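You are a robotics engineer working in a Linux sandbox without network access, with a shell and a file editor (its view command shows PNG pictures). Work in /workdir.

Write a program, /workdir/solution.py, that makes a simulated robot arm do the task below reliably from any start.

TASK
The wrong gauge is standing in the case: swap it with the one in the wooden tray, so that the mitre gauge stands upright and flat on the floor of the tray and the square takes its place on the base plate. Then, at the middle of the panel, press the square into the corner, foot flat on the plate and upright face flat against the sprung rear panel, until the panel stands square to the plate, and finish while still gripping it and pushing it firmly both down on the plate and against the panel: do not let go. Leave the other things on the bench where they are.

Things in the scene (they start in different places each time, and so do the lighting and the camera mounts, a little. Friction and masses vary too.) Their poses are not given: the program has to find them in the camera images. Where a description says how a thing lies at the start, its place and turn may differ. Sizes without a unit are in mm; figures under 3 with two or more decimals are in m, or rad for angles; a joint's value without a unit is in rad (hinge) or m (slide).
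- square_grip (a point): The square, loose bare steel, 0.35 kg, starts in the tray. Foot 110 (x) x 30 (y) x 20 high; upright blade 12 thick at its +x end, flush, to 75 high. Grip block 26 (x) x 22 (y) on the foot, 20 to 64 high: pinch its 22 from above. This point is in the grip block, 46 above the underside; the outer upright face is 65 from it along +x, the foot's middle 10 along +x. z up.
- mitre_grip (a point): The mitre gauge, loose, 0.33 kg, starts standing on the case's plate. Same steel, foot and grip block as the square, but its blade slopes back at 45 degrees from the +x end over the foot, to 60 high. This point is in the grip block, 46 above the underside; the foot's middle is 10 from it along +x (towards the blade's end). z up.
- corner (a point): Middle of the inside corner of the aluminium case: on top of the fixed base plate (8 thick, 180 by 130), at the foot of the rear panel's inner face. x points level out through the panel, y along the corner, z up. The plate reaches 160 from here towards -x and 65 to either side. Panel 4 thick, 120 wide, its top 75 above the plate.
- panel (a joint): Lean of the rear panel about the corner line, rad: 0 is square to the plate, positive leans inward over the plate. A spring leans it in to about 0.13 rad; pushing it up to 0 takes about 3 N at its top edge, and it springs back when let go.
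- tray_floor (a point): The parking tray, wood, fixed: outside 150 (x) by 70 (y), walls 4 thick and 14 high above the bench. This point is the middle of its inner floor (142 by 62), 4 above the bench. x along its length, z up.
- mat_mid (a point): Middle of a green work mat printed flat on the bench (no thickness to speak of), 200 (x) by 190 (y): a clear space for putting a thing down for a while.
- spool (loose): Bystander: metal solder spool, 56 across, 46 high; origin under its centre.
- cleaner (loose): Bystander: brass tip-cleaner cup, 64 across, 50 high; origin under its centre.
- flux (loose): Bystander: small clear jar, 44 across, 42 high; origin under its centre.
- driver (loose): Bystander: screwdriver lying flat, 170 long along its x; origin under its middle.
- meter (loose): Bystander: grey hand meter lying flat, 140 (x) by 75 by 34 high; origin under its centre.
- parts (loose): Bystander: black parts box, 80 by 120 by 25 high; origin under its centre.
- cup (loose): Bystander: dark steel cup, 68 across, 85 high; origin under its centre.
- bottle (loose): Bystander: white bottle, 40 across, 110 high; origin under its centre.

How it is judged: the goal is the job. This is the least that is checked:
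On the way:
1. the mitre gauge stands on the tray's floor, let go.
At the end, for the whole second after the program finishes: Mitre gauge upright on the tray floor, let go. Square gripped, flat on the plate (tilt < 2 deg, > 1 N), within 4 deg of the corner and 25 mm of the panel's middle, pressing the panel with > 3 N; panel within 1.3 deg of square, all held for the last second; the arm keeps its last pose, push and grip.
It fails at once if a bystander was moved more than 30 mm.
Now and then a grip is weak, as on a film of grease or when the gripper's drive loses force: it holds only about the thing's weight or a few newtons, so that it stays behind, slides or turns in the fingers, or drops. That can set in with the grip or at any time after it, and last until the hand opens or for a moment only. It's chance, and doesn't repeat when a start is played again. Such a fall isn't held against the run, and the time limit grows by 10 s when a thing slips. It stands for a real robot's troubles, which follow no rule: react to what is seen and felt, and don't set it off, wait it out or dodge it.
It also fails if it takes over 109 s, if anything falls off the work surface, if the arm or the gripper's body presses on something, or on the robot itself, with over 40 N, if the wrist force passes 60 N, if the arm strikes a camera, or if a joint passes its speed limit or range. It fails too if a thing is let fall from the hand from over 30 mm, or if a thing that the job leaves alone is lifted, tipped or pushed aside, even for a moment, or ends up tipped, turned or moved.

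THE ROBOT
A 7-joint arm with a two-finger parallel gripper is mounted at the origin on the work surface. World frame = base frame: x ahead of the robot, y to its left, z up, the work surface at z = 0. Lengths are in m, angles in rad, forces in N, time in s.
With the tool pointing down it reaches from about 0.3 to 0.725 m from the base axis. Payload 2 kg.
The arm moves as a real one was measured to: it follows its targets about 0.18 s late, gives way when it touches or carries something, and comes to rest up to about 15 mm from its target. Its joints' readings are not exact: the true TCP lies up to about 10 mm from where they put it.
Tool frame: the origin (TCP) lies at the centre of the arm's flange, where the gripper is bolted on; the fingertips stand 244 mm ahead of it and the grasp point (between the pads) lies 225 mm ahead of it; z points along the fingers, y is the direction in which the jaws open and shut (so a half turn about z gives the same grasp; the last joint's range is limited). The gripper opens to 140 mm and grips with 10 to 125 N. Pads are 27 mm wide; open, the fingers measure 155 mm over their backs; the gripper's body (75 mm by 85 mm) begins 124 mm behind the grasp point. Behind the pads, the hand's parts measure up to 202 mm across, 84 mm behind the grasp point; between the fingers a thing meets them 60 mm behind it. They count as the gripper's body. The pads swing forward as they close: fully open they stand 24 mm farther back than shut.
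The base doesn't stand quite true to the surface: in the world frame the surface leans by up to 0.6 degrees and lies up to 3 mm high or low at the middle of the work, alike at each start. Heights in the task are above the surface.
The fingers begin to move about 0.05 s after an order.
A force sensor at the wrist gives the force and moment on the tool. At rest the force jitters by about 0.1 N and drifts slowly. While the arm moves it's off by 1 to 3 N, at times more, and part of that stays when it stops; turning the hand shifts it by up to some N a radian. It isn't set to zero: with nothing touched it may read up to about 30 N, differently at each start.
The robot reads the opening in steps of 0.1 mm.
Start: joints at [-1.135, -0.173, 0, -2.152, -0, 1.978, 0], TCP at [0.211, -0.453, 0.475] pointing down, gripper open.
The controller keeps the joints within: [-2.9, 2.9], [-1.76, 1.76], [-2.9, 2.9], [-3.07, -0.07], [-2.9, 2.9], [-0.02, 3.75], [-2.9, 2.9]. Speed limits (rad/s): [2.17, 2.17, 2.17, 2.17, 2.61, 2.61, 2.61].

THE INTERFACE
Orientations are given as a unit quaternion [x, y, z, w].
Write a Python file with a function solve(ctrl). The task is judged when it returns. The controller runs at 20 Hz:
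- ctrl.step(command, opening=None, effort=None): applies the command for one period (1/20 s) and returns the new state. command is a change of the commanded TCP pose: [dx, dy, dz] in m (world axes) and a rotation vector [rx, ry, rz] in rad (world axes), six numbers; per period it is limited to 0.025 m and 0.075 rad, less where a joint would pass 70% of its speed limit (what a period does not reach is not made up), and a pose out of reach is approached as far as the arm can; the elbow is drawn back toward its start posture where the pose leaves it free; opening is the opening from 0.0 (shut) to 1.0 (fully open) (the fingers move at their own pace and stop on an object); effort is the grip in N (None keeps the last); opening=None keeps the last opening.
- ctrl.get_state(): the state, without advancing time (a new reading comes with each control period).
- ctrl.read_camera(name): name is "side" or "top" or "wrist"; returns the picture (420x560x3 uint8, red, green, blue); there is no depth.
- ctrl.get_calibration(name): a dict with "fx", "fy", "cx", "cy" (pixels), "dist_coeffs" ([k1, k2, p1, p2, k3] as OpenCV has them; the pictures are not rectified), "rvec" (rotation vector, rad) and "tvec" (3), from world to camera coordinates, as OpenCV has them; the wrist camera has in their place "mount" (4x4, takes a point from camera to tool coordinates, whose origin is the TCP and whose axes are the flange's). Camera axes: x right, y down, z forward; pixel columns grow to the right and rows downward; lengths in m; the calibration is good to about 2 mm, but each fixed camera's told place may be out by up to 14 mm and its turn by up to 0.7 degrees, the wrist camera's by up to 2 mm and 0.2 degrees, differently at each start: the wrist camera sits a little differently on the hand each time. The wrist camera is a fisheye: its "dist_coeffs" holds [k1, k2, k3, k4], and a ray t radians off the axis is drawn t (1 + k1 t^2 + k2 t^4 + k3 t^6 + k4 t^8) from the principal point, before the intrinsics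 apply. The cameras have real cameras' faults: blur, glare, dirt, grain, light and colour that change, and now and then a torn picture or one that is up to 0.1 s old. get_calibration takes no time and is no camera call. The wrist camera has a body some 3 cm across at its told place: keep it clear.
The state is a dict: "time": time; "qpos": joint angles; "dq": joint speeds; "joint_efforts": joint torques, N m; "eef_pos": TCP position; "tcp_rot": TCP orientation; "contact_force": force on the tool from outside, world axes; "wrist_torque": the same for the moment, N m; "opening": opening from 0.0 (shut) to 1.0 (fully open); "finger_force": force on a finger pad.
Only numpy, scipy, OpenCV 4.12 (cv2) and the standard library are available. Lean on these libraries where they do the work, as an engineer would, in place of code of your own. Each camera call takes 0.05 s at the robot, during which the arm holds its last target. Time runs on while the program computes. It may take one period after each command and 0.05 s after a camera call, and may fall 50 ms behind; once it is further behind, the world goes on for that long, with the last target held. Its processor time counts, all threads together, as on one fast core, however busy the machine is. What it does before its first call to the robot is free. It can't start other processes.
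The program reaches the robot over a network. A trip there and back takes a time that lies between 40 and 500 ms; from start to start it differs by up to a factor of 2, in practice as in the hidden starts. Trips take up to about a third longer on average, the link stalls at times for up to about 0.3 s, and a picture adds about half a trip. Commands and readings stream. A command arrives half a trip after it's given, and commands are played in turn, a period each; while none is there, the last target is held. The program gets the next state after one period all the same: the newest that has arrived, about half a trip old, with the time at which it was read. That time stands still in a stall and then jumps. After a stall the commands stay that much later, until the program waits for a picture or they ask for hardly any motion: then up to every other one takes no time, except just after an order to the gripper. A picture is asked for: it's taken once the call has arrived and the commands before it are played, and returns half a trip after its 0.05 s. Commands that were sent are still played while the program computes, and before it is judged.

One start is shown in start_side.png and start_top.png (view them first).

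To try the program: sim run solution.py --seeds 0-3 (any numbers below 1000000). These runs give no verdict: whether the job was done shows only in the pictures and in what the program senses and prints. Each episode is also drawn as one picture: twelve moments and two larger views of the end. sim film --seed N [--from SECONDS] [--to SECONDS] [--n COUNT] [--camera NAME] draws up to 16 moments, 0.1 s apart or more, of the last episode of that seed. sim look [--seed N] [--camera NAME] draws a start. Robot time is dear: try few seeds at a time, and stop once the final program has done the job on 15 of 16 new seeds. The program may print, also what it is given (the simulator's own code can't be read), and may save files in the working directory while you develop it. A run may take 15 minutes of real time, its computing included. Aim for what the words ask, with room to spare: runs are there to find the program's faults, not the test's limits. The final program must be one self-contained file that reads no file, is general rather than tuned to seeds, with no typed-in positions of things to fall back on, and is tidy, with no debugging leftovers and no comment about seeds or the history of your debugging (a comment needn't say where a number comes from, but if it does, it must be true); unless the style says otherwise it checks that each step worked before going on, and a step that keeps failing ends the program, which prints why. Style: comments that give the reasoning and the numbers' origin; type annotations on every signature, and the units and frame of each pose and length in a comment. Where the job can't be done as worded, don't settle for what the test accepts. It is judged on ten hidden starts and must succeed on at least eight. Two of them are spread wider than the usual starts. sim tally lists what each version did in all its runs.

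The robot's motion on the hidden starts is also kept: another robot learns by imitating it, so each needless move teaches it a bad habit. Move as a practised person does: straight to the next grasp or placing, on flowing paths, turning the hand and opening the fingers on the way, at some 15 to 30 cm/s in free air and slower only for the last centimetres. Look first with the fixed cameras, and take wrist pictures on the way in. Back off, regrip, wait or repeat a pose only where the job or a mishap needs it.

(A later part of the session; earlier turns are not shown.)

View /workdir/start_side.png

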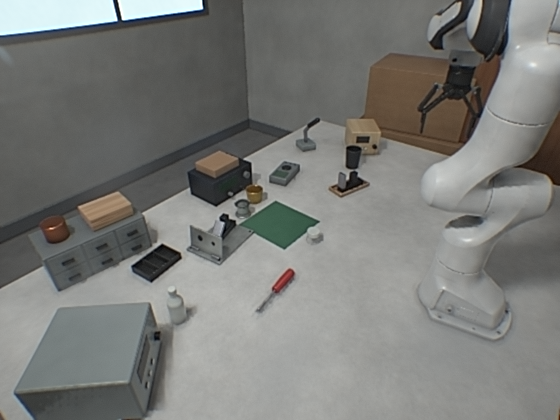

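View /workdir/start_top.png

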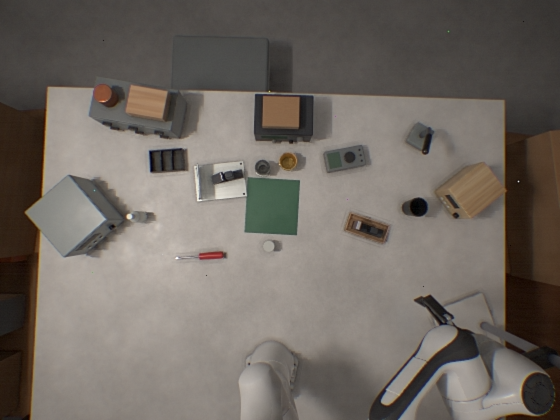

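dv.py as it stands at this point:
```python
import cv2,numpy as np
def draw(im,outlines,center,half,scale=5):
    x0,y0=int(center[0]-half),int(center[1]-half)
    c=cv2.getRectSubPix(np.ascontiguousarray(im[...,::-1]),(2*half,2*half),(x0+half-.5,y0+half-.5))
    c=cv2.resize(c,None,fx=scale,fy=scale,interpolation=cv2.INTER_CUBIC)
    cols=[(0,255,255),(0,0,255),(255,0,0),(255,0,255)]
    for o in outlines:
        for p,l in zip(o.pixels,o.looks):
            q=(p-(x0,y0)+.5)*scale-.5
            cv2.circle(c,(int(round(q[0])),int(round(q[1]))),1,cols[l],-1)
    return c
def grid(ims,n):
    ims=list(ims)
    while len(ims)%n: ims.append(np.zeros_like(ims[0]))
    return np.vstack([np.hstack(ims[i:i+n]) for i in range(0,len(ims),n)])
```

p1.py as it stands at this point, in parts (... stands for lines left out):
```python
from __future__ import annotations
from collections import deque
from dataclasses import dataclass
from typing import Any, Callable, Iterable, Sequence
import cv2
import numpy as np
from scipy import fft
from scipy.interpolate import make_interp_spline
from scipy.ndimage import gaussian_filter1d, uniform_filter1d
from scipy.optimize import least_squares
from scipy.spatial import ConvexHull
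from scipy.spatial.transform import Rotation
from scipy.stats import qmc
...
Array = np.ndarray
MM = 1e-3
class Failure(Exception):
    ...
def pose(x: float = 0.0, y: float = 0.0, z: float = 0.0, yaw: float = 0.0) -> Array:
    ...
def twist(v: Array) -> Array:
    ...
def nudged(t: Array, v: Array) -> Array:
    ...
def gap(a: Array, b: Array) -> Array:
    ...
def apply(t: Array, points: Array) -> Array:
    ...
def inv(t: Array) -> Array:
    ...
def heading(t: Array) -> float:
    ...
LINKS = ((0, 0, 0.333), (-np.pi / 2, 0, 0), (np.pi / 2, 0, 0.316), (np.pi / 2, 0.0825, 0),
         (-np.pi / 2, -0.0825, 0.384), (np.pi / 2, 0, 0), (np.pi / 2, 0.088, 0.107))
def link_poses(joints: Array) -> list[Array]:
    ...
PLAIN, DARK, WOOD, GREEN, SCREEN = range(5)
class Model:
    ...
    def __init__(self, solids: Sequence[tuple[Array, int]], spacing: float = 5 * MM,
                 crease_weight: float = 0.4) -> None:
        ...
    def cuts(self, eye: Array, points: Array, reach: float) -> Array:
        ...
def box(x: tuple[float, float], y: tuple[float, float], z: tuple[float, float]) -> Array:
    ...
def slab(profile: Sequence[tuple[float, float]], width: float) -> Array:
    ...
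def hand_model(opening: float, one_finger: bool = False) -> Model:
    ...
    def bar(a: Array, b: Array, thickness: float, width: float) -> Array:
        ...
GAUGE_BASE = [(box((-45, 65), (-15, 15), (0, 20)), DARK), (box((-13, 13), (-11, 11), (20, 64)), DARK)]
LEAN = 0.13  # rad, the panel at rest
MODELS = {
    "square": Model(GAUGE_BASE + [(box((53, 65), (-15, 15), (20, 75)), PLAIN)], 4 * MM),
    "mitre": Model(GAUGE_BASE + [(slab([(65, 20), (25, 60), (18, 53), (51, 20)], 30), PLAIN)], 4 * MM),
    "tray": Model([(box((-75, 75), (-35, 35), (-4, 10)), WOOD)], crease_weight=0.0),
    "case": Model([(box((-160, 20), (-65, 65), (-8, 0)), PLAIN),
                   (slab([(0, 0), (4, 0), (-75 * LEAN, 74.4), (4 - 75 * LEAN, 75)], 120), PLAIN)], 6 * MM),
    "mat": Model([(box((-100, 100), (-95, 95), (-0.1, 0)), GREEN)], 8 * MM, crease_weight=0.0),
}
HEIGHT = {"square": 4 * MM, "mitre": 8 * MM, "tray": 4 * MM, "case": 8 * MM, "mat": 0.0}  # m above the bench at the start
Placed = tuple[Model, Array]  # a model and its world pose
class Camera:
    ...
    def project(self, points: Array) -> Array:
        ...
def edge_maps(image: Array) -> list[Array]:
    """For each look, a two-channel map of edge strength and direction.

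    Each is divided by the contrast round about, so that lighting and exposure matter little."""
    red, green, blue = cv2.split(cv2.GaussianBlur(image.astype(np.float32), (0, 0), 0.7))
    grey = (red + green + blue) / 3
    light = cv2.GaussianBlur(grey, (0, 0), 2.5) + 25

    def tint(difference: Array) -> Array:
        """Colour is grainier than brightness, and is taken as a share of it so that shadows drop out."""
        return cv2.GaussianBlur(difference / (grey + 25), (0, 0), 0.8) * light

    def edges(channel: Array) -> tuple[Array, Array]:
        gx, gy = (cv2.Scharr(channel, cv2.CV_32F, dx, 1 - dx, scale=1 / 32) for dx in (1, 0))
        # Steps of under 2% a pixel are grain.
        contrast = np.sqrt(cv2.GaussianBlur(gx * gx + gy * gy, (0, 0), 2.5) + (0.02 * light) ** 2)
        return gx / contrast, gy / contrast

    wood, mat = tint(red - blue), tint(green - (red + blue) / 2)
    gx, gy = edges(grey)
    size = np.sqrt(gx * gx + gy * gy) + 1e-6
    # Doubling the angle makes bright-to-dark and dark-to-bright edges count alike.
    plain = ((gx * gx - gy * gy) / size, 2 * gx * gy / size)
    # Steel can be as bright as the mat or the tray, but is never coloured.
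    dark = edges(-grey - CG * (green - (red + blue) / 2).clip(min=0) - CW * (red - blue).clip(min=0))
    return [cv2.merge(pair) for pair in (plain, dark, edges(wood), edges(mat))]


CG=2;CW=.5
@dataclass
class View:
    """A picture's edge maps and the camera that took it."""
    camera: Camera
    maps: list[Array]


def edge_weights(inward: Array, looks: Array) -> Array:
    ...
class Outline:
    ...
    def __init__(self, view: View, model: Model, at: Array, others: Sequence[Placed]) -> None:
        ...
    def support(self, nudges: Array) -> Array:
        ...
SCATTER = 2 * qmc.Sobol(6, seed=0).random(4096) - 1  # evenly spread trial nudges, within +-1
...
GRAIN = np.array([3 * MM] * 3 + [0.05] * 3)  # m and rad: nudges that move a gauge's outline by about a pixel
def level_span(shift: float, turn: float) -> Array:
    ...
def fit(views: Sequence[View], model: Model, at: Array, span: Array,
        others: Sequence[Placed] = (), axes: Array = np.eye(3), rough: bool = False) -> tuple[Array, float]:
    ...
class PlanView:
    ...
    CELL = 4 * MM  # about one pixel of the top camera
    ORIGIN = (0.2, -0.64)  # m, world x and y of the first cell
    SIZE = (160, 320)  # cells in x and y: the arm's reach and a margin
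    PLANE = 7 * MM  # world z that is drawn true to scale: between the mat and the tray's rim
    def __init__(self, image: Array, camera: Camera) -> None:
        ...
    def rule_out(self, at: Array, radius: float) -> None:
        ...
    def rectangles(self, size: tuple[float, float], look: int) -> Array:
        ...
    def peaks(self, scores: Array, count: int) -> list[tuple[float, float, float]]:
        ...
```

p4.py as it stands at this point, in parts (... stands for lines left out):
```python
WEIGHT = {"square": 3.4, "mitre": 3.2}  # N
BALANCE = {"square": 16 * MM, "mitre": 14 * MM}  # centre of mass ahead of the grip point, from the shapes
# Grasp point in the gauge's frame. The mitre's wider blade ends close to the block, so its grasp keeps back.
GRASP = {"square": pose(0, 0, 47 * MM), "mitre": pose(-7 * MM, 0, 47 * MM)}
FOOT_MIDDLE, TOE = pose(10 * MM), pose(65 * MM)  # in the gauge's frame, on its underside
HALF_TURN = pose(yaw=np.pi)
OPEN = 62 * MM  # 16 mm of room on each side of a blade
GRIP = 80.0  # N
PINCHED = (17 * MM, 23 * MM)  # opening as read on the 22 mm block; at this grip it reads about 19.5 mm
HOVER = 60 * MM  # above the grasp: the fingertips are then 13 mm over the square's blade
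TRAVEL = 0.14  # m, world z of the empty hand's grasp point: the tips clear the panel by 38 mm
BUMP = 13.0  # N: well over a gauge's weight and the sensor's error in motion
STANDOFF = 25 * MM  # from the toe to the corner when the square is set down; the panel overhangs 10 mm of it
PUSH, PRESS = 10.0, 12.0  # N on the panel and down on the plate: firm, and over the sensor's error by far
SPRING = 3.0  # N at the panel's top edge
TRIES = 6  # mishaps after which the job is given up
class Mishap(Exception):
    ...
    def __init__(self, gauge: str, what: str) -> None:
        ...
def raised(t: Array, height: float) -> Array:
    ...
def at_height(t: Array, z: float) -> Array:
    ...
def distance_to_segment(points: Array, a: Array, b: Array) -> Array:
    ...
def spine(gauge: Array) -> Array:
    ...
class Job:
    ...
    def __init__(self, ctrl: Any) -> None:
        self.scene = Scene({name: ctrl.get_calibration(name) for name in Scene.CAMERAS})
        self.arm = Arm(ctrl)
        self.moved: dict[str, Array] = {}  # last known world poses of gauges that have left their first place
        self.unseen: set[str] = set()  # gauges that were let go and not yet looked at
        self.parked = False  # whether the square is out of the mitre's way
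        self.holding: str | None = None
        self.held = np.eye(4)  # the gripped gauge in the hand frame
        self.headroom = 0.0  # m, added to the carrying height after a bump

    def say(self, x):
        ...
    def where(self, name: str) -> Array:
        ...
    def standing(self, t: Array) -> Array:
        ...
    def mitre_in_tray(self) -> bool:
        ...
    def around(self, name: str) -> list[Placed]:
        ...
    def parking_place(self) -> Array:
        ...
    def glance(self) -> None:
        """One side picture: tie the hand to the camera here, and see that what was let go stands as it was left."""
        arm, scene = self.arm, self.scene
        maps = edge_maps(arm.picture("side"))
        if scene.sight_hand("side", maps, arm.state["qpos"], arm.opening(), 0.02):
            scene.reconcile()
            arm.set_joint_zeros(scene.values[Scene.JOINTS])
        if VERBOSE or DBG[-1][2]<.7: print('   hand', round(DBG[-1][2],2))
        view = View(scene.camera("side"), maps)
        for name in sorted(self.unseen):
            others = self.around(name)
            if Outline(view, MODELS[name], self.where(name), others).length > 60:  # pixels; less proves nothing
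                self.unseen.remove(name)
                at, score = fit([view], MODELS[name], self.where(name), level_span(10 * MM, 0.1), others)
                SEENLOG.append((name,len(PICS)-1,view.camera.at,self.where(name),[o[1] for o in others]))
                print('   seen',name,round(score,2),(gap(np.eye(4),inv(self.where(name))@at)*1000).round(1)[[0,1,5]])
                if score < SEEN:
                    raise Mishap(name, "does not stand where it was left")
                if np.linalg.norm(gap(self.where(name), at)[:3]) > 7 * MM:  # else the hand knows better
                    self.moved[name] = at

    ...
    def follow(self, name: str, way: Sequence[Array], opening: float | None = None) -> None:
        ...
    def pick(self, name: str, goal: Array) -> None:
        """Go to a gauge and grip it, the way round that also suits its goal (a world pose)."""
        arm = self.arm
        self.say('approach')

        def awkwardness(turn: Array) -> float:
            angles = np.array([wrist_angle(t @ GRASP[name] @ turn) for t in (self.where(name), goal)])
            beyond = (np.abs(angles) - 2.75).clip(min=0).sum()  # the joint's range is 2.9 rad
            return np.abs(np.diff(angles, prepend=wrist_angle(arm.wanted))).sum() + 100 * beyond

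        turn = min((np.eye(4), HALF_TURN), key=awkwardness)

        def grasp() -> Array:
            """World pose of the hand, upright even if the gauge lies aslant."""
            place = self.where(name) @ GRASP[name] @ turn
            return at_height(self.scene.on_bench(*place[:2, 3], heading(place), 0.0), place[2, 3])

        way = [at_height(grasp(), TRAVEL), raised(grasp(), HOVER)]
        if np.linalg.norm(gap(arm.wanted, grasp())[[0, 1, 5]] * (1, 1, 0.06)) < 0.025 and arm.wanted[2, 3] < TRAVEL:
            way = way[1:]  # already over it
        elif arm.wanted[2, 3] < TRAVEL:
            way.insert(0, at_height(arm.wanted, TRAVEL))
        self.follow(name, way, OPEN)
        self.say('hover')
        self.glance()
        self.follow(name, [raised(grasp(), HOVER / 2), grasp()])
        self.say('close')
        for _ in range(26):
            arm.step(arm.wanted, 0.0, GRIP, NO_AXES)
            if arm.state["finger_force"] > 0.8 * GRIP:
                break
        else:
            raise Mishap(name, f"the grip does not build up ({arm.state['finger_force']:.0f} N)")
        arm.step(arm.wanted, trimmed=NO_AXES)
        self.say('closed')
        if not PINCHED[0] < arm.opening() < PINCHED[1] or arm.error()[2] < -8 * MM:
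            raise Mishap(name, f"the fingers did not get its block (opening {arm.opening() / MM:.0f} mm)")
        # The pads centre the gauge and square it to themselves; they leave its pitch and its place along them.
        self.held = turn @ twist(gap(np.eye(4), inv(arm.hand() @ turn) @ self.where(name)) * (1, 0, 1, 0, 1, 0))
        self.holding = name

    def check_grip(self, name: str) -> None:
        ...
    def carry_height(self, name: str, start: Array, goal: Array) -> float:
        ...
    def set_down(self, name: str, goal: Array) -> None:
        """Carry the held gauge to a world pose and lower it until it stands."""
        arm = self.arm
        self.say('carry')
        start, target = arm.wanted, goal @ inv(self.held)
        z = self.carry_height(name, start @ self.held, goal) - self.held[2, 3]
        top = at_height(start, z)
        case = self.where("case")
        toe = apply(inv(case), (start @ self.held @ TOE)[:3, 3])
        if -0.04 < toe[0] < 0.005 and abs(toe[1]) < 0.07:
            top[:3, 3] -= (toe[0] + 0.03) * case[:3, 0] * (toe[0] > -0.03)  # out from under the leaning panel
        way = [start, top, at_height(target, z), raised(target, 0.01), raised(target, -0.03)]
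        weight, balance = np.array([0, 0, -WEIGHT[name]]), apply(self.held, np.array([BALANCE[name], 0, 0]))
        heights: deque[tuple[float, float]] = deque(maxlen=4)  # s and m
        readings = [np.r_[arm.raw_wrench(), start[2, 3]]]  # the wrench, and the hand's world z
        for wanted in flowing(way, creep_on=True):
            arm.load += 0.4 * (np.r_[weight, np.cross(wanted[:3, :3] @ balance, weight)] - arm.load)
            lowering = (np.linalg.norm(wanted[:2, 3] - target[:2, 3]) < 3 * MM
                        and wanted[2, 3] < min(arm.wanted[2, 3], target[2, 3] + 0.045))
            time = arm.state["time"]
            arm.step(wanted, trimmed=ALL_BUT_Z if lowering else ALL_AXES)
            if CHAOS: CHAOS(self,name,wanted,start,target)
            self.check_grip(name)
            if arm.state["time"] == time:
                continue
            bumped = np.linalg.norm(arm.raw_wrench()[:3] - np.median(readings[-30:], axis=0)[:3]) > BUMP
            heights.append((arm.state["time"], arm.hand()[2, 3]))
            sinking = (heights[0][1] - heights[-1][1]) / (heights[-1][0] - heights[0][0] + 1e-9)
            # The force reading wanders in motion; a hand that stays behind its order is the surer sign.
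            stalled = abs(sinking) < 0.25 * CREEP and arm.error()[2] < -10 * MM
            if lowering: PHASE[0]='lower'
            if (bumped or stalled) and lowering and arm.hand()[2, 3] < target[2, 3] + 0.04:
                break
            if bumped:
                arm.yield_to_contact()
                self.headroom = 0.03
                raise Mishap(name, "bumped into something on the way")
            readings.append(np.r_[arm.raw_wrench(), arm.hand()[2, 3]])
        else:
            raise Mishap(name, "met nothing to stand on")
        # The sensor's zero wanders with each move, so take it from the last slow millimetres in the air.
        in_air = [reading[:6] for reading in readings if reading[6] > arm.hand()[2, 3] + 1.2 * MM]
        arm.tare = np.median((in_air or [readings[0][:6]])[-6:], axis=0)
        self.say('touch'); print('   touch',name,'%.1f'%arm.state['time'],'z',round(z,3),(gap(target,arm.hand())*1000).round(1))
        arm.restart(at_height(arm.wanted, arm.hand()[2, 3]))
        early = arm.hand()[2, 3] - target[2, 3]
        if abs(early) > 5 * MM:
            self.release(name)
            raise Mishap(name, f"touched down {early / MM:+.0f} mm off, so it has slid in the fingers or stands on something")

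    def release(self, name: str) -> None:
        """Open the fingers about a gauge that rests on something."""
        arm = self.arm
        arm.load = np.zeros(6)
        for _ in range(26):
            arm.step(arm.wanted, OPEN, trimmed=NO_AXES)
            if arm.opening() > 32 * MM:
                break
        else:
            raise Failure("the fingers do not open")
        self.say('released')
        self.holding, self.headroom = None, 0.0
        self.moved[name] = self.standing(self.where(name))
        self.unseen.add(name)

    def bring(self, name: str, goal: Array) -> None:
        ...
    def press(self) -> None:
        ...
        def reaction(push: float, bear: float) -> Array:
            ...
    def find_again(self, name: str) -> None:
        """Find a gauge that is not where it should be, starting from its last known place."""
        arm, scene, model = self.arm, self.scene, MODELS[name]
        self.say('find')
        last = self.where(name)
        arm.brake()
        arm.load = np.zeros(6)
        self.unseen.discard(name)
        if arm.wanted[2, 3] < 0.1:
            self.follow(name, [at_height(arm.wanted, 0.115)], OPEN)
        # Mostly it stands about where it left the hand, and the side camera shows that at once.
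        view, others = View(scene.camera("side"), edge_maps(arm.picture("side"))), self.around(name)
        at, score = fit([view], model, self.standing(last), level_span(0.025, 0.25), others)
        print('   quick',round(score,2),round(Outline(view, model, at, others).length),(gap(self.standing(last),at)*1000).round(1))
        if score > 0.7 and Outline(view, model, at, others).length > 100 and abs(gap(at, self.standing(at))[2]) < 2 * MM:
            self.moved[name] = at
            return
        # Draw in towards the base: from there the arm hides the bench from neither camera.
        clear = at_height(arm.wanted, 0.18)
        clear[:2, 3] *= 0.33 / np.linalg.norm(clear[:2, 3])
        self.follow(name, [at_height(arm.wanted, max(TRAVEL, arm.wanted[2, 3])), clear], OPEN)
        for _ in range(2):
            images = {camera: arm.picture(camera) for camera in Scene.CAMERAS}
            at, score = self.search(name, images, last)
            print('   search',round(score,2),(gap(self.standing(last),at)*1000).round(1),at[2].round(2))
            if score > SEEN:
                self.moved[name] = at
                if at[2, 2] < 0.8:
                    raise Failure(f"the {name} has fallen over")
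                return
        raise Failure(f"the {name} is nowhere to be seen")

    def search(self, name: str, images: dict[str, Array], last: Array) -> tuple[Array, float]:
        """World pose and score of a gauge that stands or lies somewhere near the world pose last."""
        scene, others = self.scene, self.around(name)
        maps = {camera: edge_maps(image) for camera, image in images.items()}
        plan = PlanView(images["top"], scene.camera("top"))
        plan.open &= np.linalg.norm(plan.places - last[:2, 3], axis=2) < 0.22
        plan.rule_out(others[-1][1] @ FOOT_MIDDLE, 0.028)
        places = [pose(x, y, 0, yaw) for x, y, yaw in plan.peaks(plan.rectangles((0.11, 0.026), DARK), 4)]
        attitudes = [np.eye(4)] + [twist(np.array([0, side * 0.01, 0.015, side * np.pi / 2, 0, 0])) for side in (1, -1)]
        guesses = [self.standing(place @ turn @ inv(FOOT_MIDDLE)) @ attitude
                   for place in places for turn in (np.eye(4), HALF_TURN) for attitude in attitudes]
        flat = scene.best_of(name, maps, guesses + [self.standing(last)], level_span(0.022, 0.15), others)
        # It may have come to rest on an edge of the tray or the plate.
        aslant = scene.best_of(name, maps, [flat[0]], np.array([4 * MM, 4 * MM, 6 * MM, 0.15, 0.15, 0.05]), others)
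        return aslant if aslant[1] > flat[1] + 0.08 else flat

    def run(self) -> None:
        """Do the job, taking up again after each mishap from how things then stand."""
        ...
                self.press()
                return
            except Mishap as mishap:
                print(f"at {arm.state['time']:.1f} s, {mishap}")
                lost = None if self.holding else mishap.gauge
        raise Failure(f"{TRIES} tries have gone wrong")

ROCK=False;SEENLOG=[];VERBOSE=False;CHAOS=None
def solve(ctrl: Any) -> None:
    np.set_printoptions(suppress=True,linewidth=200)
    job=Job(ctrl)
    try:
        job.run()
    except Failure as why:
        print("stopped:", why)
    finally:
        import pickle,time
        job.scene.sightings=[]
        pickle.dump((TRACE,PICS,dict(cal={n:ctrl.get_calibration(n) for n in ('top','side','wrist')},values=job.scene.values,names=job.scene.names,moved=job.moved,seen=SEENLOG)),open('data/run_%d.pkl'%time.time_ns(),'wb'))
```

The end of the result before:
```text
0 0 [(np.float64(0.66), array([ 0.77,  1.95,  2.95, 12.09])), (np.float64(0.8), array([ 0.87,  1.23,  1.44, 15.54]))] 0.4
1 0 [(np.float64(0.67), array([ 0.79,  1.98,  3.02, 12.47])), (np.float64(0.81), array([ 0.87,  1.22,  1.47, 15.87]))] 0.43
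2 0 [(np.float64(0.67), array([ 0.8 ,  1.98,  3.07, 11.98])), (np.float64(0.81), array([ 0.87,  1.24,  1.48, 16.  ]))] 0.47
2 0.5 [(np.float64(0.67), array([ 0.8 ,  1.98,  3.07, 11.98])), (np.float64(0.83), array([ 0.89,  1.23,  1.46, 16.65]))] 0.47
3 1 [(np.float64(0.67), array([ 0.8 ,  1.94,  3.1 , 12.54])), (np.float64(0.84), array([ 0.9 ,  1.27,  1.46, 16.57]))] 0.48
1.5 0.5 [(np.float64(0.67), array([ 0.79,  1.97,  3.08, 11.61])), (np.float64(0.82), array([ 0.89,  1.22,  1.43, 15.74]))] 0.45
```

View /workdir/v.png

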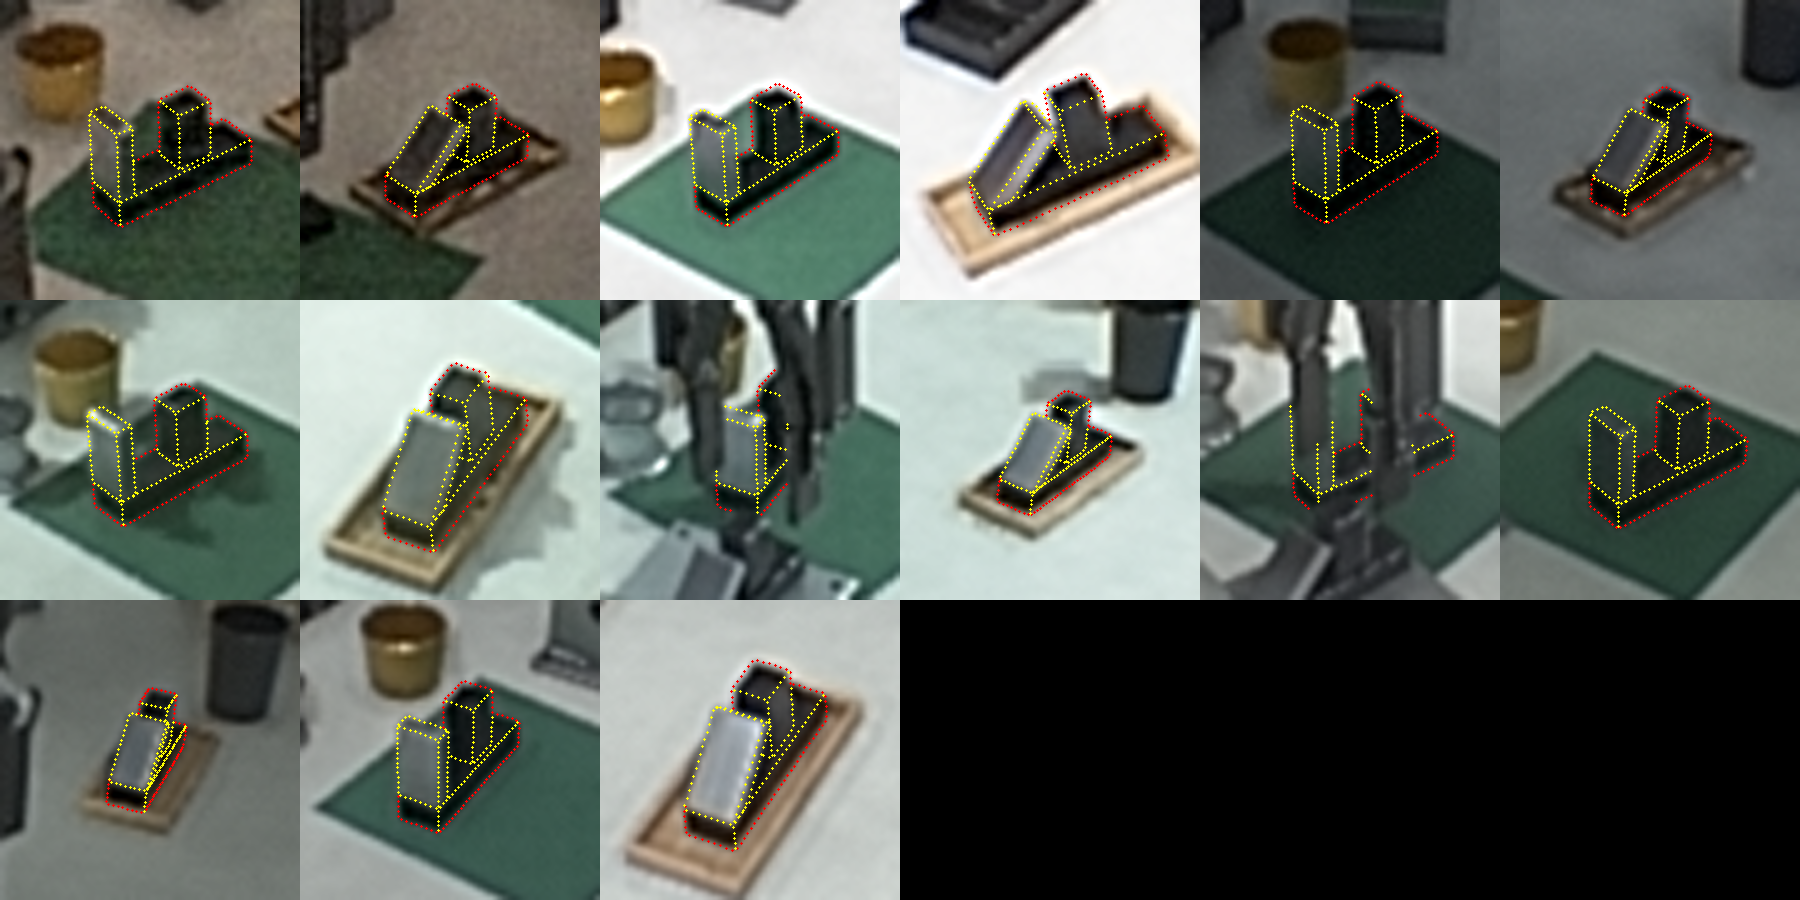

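```bash
cd /workdir; python - <<'E'
s=open('p1.py').read()
s=s.replace("CG=2;CW=.5\n","").replace("- CG * (green","- (green").replace("CW *","0.4 *")
open('p1.py','w').write(s)
s=open('p4.py').read()
s=s.replace("47 * MM","48 * MM").replace("13 mm over the square","14 mm over the square")
s=s.replace("level_span(10 * MM, 0.1), others)\n                SEEN","level_span(16 * MM, 0.1), others)\n                SEEN")
s=s.replace('''                if score < SEEN:
                    raise Mishap(name, "does not stand where it was left")
                if np.linalg.norm(gap(self.where(name), at)[:3]) > 7 * MM:  # else the hand knows better
                    self.moved[name] = at
''','''                # One slanting view is good to some 8 mm; within that, the hand that left it knows better.
                if score < SEEN or np.linalg.norm(gap(self.where(name), at)[:3]) > 13 * MM:
                    raise Mishap(name, "does not stand where it was left")
''')
s=s.replace("abs(early) > 5 * MM","abs(early) > 7 * MM")
s=s.replace('''        self.headroom = 0.0  # m, added''','''        self.shy = 0.0  # m, by which to grip higher and nearer the heel after catching a blade or a foot
        self.headroom = 0.0  # m, added''')
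s=s.replace("place = self.where(name) @ GRASP[name] @ turn","place = self.where(name) @ pose(-self.shy, 0, self.shy) @ GRASP[name] @ turn")
s=s.replace('''            raise Mishap(name, f"the fingers did not get''','''            self.shy += 4 * MM * (arm.opening() > PINCHED[1])
            raise Mishap(name, f"the fingers did not get''')
s=s.replace("        self.holding = name\n","        self.holding, self.shy = name, 0.0\n")
s=s.replace('''            if arm.state["time"] == time:
                continue
            bumped''','''            if arm.state["time"] == time:
                continue
            if (arm.state["finger_force"] < GRIP / 2 and np.linalg.norm(gap(start, wanted)[:2]) < 0.06
                    and np.linalg.norm(gap(start, target)[:2]) > 0.08):
                # The grip is failing and the gauge has hardly left: better put it back than drop it on the way.
                arm.brake()
                self.put_back(name, start)
            bumped''')
s=s.replace('''    def release(self''','''    def put_back(self, name: str, start: Array) -> None:
        """Take the hand back to the world pose where it gripped, and let go there."""
        arm = self.arm
        way = [arm.wanted, at_height(start, arm.wanted[2, 3]), raised(start, 6 * MM), start]
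        for wanted in flowing(way, creep_on=True):
            arm.step(wanted)
            self.check_grip(name)
        self.release(name)
        raise Mishap(name, "the grip went weak")

    def release(self''')
open('p4.py','w').write(s)
E
cat > chaos.py <<'E'

import random
_solve=solve
TRIES=9
def solve(ctrl):
    global CHAOS
    st=dict(n=0,left=0,frac=None,done=None); rnd=random.Random()
    class W:
        def __getattr__(s,k): return getattr(ctrl,k)
        def step(s,c,o=None,e=None):
            if o is not None and o>0: st['left']=0
            if st['left']>0:
                st['left']-=1; o=st['o']/140 if st['left'] else 0.0
            r=dict(ctrl.step(c,o,e))
            return r
    def chaos(job,name,wanted,start,target):
        if name=='press' or st['n']>=NDROP or st['done'] is start: return
        if st['frac'] is None: st['frac']=rnd.uniform(*FRAC); st['skip']=start if rnd.random()<SKIP else None
        if st['skip'] is start: return
        d=np.linalg.norm(gap(start,target)[:2])
        if d>.08 and np.linalg.norm(gap(start,wanted)[:2])>st['frac']*d:
            st.update(n=st['n']+1,left=rnd.choice(DUR),o=rnd.uniform(*OP),done=start); print('CHAOS',name,'%.1f frac %.2f z %.3f'%(job.arm.state['time'],st['frac'],wanted[2,3]),st['left'],round(st['o'],2)); st['frac']=None
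    CHAOS=chaos
    _solve(W())
NDROP=3;FRAC=(.3,.95);DUR=(10,);OP=(21.8,22.1);SKIP=.4
E
cat p1.py p2.py p3.py p4.py chaos.py > ex5.py; mv data/run_* old/; sim run ex5.py --seeds 12-15 | grep -v 'printed'
```

```text
seed 12: ran (21.93 s, 1.23 s of it while the program computed)
  peaks (forces smoothed over 0.04 s; joint_speed as a share of its limit): {'wrist_N': 6.27, 'joint_speed': 0.43}
       touch square 9.7 z 0.119 [ 0.9 -0.1  0.3 -1.9 -1.5 -1.9]
       seen square 0.8 [ 1.   1.2 -2.1]
    CHAOS mitre 16.0 frac 0.69 z 0.161 10 21.95
    at 16.8 s, mitre: slipped out of the fingers
       quick 0.32 151 [ 20.8 -29.8   0.   -0.    0.  -80.5]
       search 0.83 [  -29.6   -86.1    18.   -316.  -1560.9  -104.5] [ 0.12 -0.99 -0.02  0.02]
    stopped: the mitre has fallen over
seed 13: stopped at 37.68 s: the arm or the gripper's body pressed on something with over 40 N (gripper body on square_c0) (37.68 s, 1.78 s of it while the program computed)
  peaks (forces smoothed over 0.04 s; joint_speed as a share of its limit): {'wrist_N': 14.22, 'joint_speed': 0.43}
    CHAOS square 8.2 frac 0.94 z 0.108 10 21.82
       touch square 9.1 z 0.118 [ 0.3 -2.4 25.4 -0.7  0.2 -9. ]
    at 9.5 s, square: touched down +25 mm off, so it has slid in the fingers or stands on something
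       quick 0.47 158 [-20.  -16.4   0.    0.   -0.   13.1]
       search 0.93 [ -4.5 -32.7  -0.   -0.   -0.    7.8] [ 0. -0.  1.  0.]
       touch mitre 22.7 z 0.16 [-0.9 -1.9 -2.8 -2.5 -4.9  3.8]
       seen mitre 0.96 [ 1.6  0.8 -3.5]
    CHAOS square 28.8 frac 0.46 z 0.162 10 21.93
    at 29.7 s, square: slipped out of the fingers
       quick 0.22 107 [-17.2  -2.5   0.    0.    0.  -82.1]
       search 0.59 [   14.7   102.5    -7.9     2.8     1.4 -2986.8] [-0.  0.  1.  0.]
seed 14: ran (77.65 s, 4.69 s of it while the program computed)
  peaks (forces smoothed over 0.04 s; joint_speed as a share of its limit): {'wrist_N': 5.95, 'joint_speed': 0.45}
       touch square 10.2 z 0.118 [ 1.9  1.2  1.8 -2.2 -2.3  2.2]
       seen square 0.77 [ -1.3   0.4 -12.7]
    CHAOS mitre 16.5 frac 0.50 z 0.160 10 22.04
    at 17.5 s, mitre: slipped out of the fingers
       quick 0.18 142 [ 15.8 -27.8   0.   -0.    0.  260.3]
       search 0.61 [-134.8  110.     0.1    0.3   -1.5 3083. ] [-0. -0.  1.  0.]
    at 24.9 s, mitre: the grip does not build up (0 N)
       quick 0.37 163 [  -3.7  -18.9    0.    -0.    -0.  -129.6]
       search 0.61 [ 0.1  0.3  0.  -0.   0.  -5.4] [-0. -0.  1.  0.]
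    at 32.4 s, mitre: the grip does not build up (0 N)
       quick 0.38 162 [  -3.8  -19.2    0.    -0.     0.  -123.8]
       search 0.61 [-0.1  0.3  0.   0.   0.   0.6] [-0. -0.  1.  0.]
    at 39.7 s, mitre: the grip does not build up (0 N)
       quick 0.38 163 [  -3.6  -19.3    0.    -0.     0.  -119.3]
       search 0.62 [ 0.1 -0.2  0.  -0.   0.  -1.5] [-0. -0.  1.  0.]
    at 46.9 s, mitre: the grip does not build up (0 N)
       quick 0.37 162 [  -3.7  -19.3    0.     0.     0.  -100.1]
       search 0.61 [ 0.1 -0.1 -0.  -0.   0.   0.9] [-0. -0.  1.  0.]
    at 54.1 s, mitre: the grip does not build up (0 N)
       quick 0.36 161 [ -6.4 -21.9   0.    0.    0.  -62.5]
       search 0.61 [-0.  -0.1  0.   0.  -0.   0.6] [-0. -0.  1.  0.]
    at 61.5 s, mitre: the grip does not build up (0 N)
       quick 0.37 163 [  -3.6  -19.7    0.    -0.     0.  -108.5]
       search 0.61 [ 0.2 -0.1 -0.  -0.   0.   2.2] [-0. -0.  1.  0.]
    at 68.9 s, mitre: the grip does not build up (0 N)
       quick 0.38 162 [  -3.2  -19.9    0.    -0.     0.  -127.7]
       search 0.61 [ 0.1  0.   0.  -0.  -0.   2.6] [-0. -0.  1.  0.]
    at 76.1 s, mitre: the grip does not build up (0 N)
    stopped: 9 tries have gone wrong
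seed 15: ran (42.09 s, 1.48 s of it while the program computed)
  peaks (forces smoothed over 0.04 s; joint_speed as a share of its limit): {'wrist_N': 23.78, 'joint_speed': 0.44}
    CHAOS square 6.5 frac 0.83 z 0.117 10 22.07
       touch square 7.4 z 0.12 [ 1.9 -2.6 36.6 -5.6 -6.3 -3.4]
    at 8.1 s, square: touched down +37 mm off, so it has slid in the fingers or stands on something
       quick 0.76 170 [-20.  -10.5   0.   -0.    0.  -67.2]
    CHAOS mitre 14.3 frac 0.65 z 0.119 10 21.85
       touch mitre 15.4 z 0.119 [ 2.8 -0.4 29.3  1.7 -0.9 -4.4]
    at 15.8 s, mitre: touched down +29 mm off, so it has slid in the fingers or stands on something
       quick 0.73 124 [ -3.1 -25.4   0.    0.    0.   60.2]
       touch mitre 20.9 z 0.07 [ 0.6 -0.1 11.9  1.9 -4.1  4.2]
    at 21.2 s, mitre: touched down +12 mm off, so it has slid in the fingers or stands on something
       quick 0.85 129 [-3.5 -3.5  0.   0.   0.  17. ]
    CHAOS square 27.0 frac 0.62 z 0.120 10 22.09
    at 27.8 s, square: slipped out of the fingers
       quick 0.55 168 [-15.7 -29.    0.    0.   -0.   70.2]
       search 0.77 [ -1.2 -42.8  -0.    0.2  -0.2 119. ] [0.   0.   1.   0.01]
       touch square 37.2 z 0.118 [-1.3 -0.7 -0.1  1.6  1.3  4.2]
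        3.15 [10.3 19.3] 7 [ 0.   -0.86] -13.4 [ 1.7  1.  -0.1 -3.1 -8.6 -0.3] 0.4 1.4
    done: the square presses the panel with 10 N and the plate with 19 N
seed 12 drawn, picture: /workdir/pics/film_56_12.png
seed 13 drawn, picture: /workdir/pics/film_56_13.png
seed 14 drawn, picture: /workdir/pics/film_56_14.png
seed 15 drawn, picture: /workdir/pics/film_56_15.png
4 run
```

```bash
cd /workdir; python - <<'E'
import pickle,glob,numpy as np,cv2
from dv import grid
out=[]
for f in sorted(glob.glob('data/run_*')):
    T,P,C=pickle.load(open(f,'rb')); print(f,T[-1][0]['time'])
    k=[i for i in range(2,len(P)) if P[i][0]=='top'][:1]
    for i in k:
        out+= [cv2.resize(P[i][2][120:300,160:400,::-1],None,fx=3,fy=3,interpolation=cv2.INTER_CUBIC),cv2.resize(P[i+1][2][140:320,150:390,::-1],None,fx=3,fy=3,interpolation=cv2.INTER_CUBIC)]
cv2.imwrite('v.png',grid(out,2))
E
sim film --seed 13 --from 28.5 --to 37.6 --n 16
```

View /workdir/v.png

View /workdir/pics/film_56_13.png

```text
data/run_1799223809140800776.pkl 19.4833
data/run_1799223827828152423.pkl 40.4167
data/run_1799223858308148701.pkl 76.1333
picture: /workdir/pics/part_0_13.png
```

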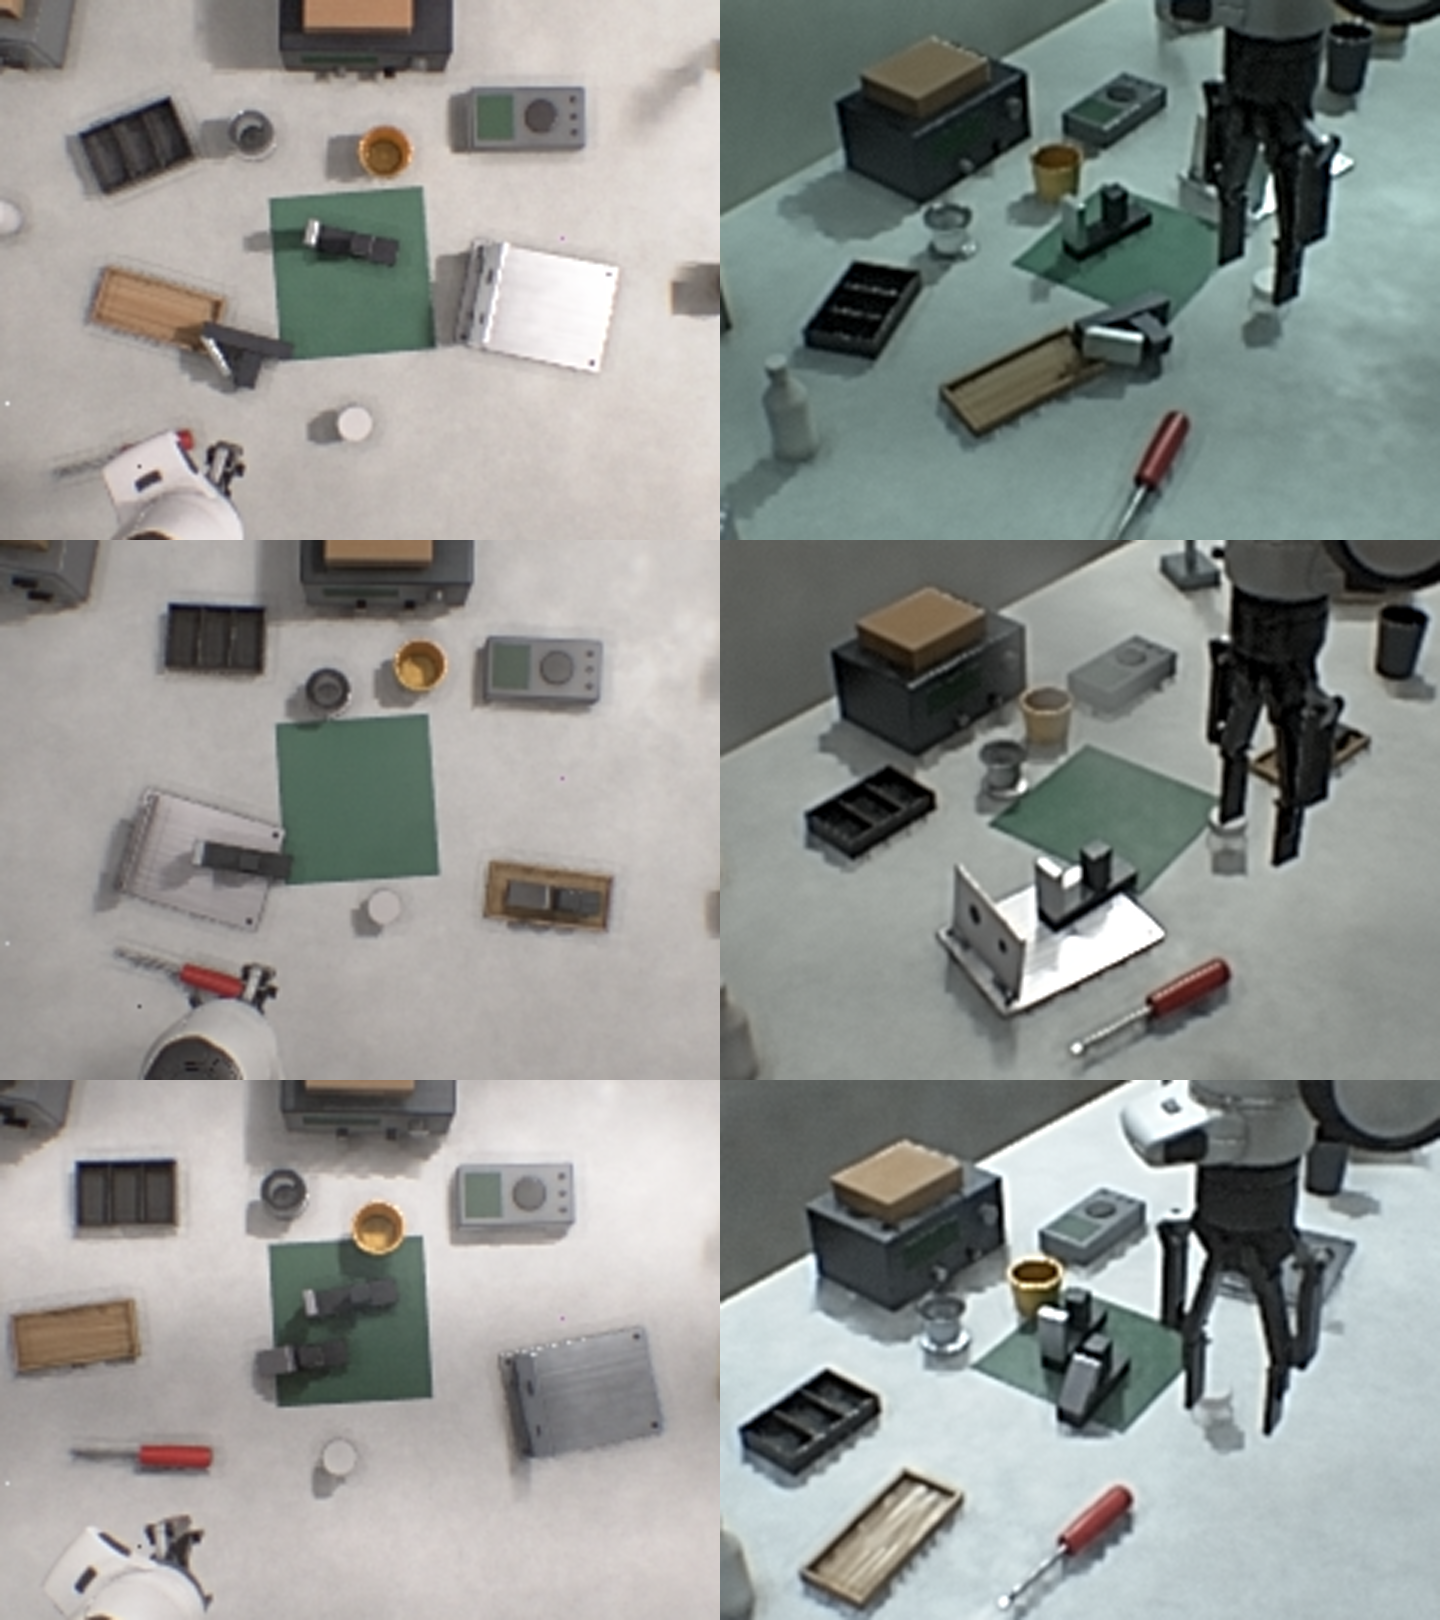

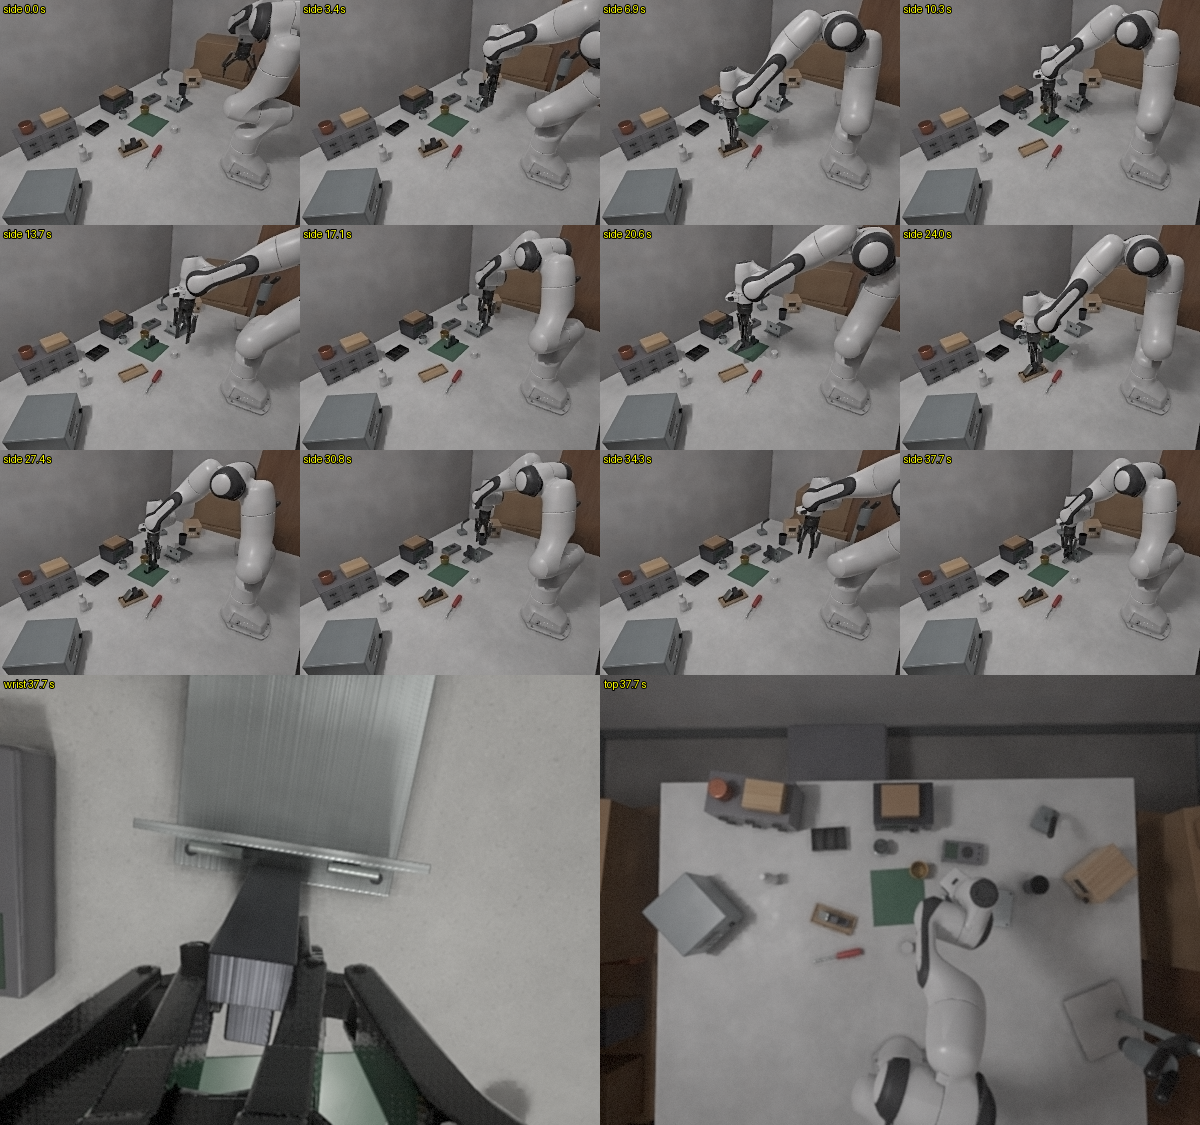

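```bash
cd /workdir; mkdir -p drops; mv data/run_* drops/; cat > t6.py <<'E'
import pickle,glob,time
exec(''.join(open(f'p{i}.py').read() for i in (1,2,3,4))); from dv import *
np.set_printoptions(suppress=True,linewidth=220,precision=2)
class C0:
    def __init__(s,cal,st): s.cal=cal;s.st=st
    def get_calibration(s,n): return s.cal[n]
    def get_state(s): return s.st
ims=[]
for f in sorted(glob.glob('drops/run_*')):
    T,P,C=pickle.load(open(f,'rb'))
    ks=[i for i in range(2,len(P)) if P[i][0]=='top']
    S=C.get('searches')
    for n,k in enumerate(ks[:1] if S is None else ks):
        j=Job(C0(C['cal'],P[k][1])); sc=j.scene; sc.values=C['values'];sc.names=C['names']; j.arm.joint_zeros=sc.values[12:19]
        sc.plan=PlanView(P[0][2],sc.camera('top'))
        if S is None:
            name='square' if '827828' in f else 'mitre'; j.moved=dict(C['moved'])
            last=[x for x in T if x[0]['time']<P[k-1][1]['time'] and x[-1]=='carry'][-1][1]
        else: name,last,j.moved=S[n]
        t=time.process_time(); LOG.clear(); at,s=j.search(name,{'top':P[k][2],'side':P[k+1][2]},last); print(f[-12:],name,round(s,2),at[2],'%.2f'%(time.process_time()-t),LOG)
        for c,im in (('top',P[k][2]),('side',P[k+1][2])):
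            o=Outline(View(sc.camera(c),None),MODELS[name],at,()); ims.append(draw(im,[o],o.pixels.mean(0),40,4))
cv2.imwrite('v.png',grid(ims,6))
E
python - <<'E'
s=open('/workdir/p4.py').read()
a=s.index("        plan = PlanView(images[\"top\"], scene");b=s.index("        # It may have come to rest on an edge")
s=s[:a]+'''        plan = PlanView(images["top"], scene.camera("top"))
        # Where the picture has changed since the start, or where the gauge stood then.
        change = np.log((plan.image + 25.0) / (scene.plan.image + 25.0))
        change = np.linalg.norm(cv2.GaussianBlur(change - np.median(change, axis=(0, 1)), (0, 0), 1.5), axis=2)
        change = cv2.GaussianBlur(change.clip(max=0.5), (0, 0), 4) / 0.5
        change[np.linalg.norm(plan.places - scene.start_pose(name)[:2, 3], axis=2) < 0.04] = 1
        plan.open &= np.linalg.norm(plan.places - last[:2, 3], axis=2) < 0.18
        plan.open &= distance_to_segment(plan.places, *spine(others[-1][1])[[0, -1]]) > 0.026
        bars = plan.rectangles((0.1, 0.028), DARK) + 0.5 * plan.rectangles((0.1, 0.028), PLAIN)
        places = [pose(x, y, 0, yaw) for x, y, yaw in plan.peaks(bars * change, 6)]
        guesses = [self.standing(place @ turn @ inv(FOOT_MIDDLE)) @ attitude
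                   for place in places for turn in (np.eye(4), HALF_TURN) for attitude in ATTITUDES.values()]
        flat = scene.best_of(name, maps, guesses + [self.standing(last)], level_span(0.025, 0.15), others)
'''+s[b:]
s=s.replace('''OPEN = 62''','''# How a fallen gauge may rest: its pose relative to a standing one in the same place.
ATTITUDES = {"upright": np.eye(4), "on its toe": twist(np.array([-0.02, 0, 0.065, 0, np.pi / 2, 0])),
             "on its left": twist(np.array([0, -0.01, 0.015, -np.pi / 2, 0, 0])),
             "on its right": twist(np.array([0, 0.01, 0.015, np.pi / 2, 0, 0]))}
OPEN = 62''')
s=s.replace("            at, score = self.search(name, images, last)\n","            SEARCHES.append((name,last,dict(self.moved)))\n            at, score = self.search(name, images, last)\n").replace("SEENLOG=[];","SEENLOG=[];SEARCHES=[];").replace("seen=SEENLOG","seen=SEENLOG,searches=SEARCHES")
open('/workdir/p4.py','w').write(s)
E
OMP_NUM_THREADS=1 python t6.py
```

View /workdir/v.png

```text
40800776.pkl mitre 0.81 [ 0.18 -0.98  0.05  0.02] 0.84 [('mitre', [(0.64, 1.3), (0.44, 1.3)]), ('mitre', [(0.81, 1.3)])]
28152423.pkl square 0.78 [0.   0.   1.   0.01] 0.83 [('square', [(0.78, 1.4), (0.77, 1.4)]), ('square', [(0.77, 1.4)])]
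08148701.pkl mitre 0.53 [-0.   -0.    1.    0.01] 0.80 [('mitre', [(0.53, -1.4), (0.48, 2.2)]), ('mitre', [(0.54, -1.4)])]
```

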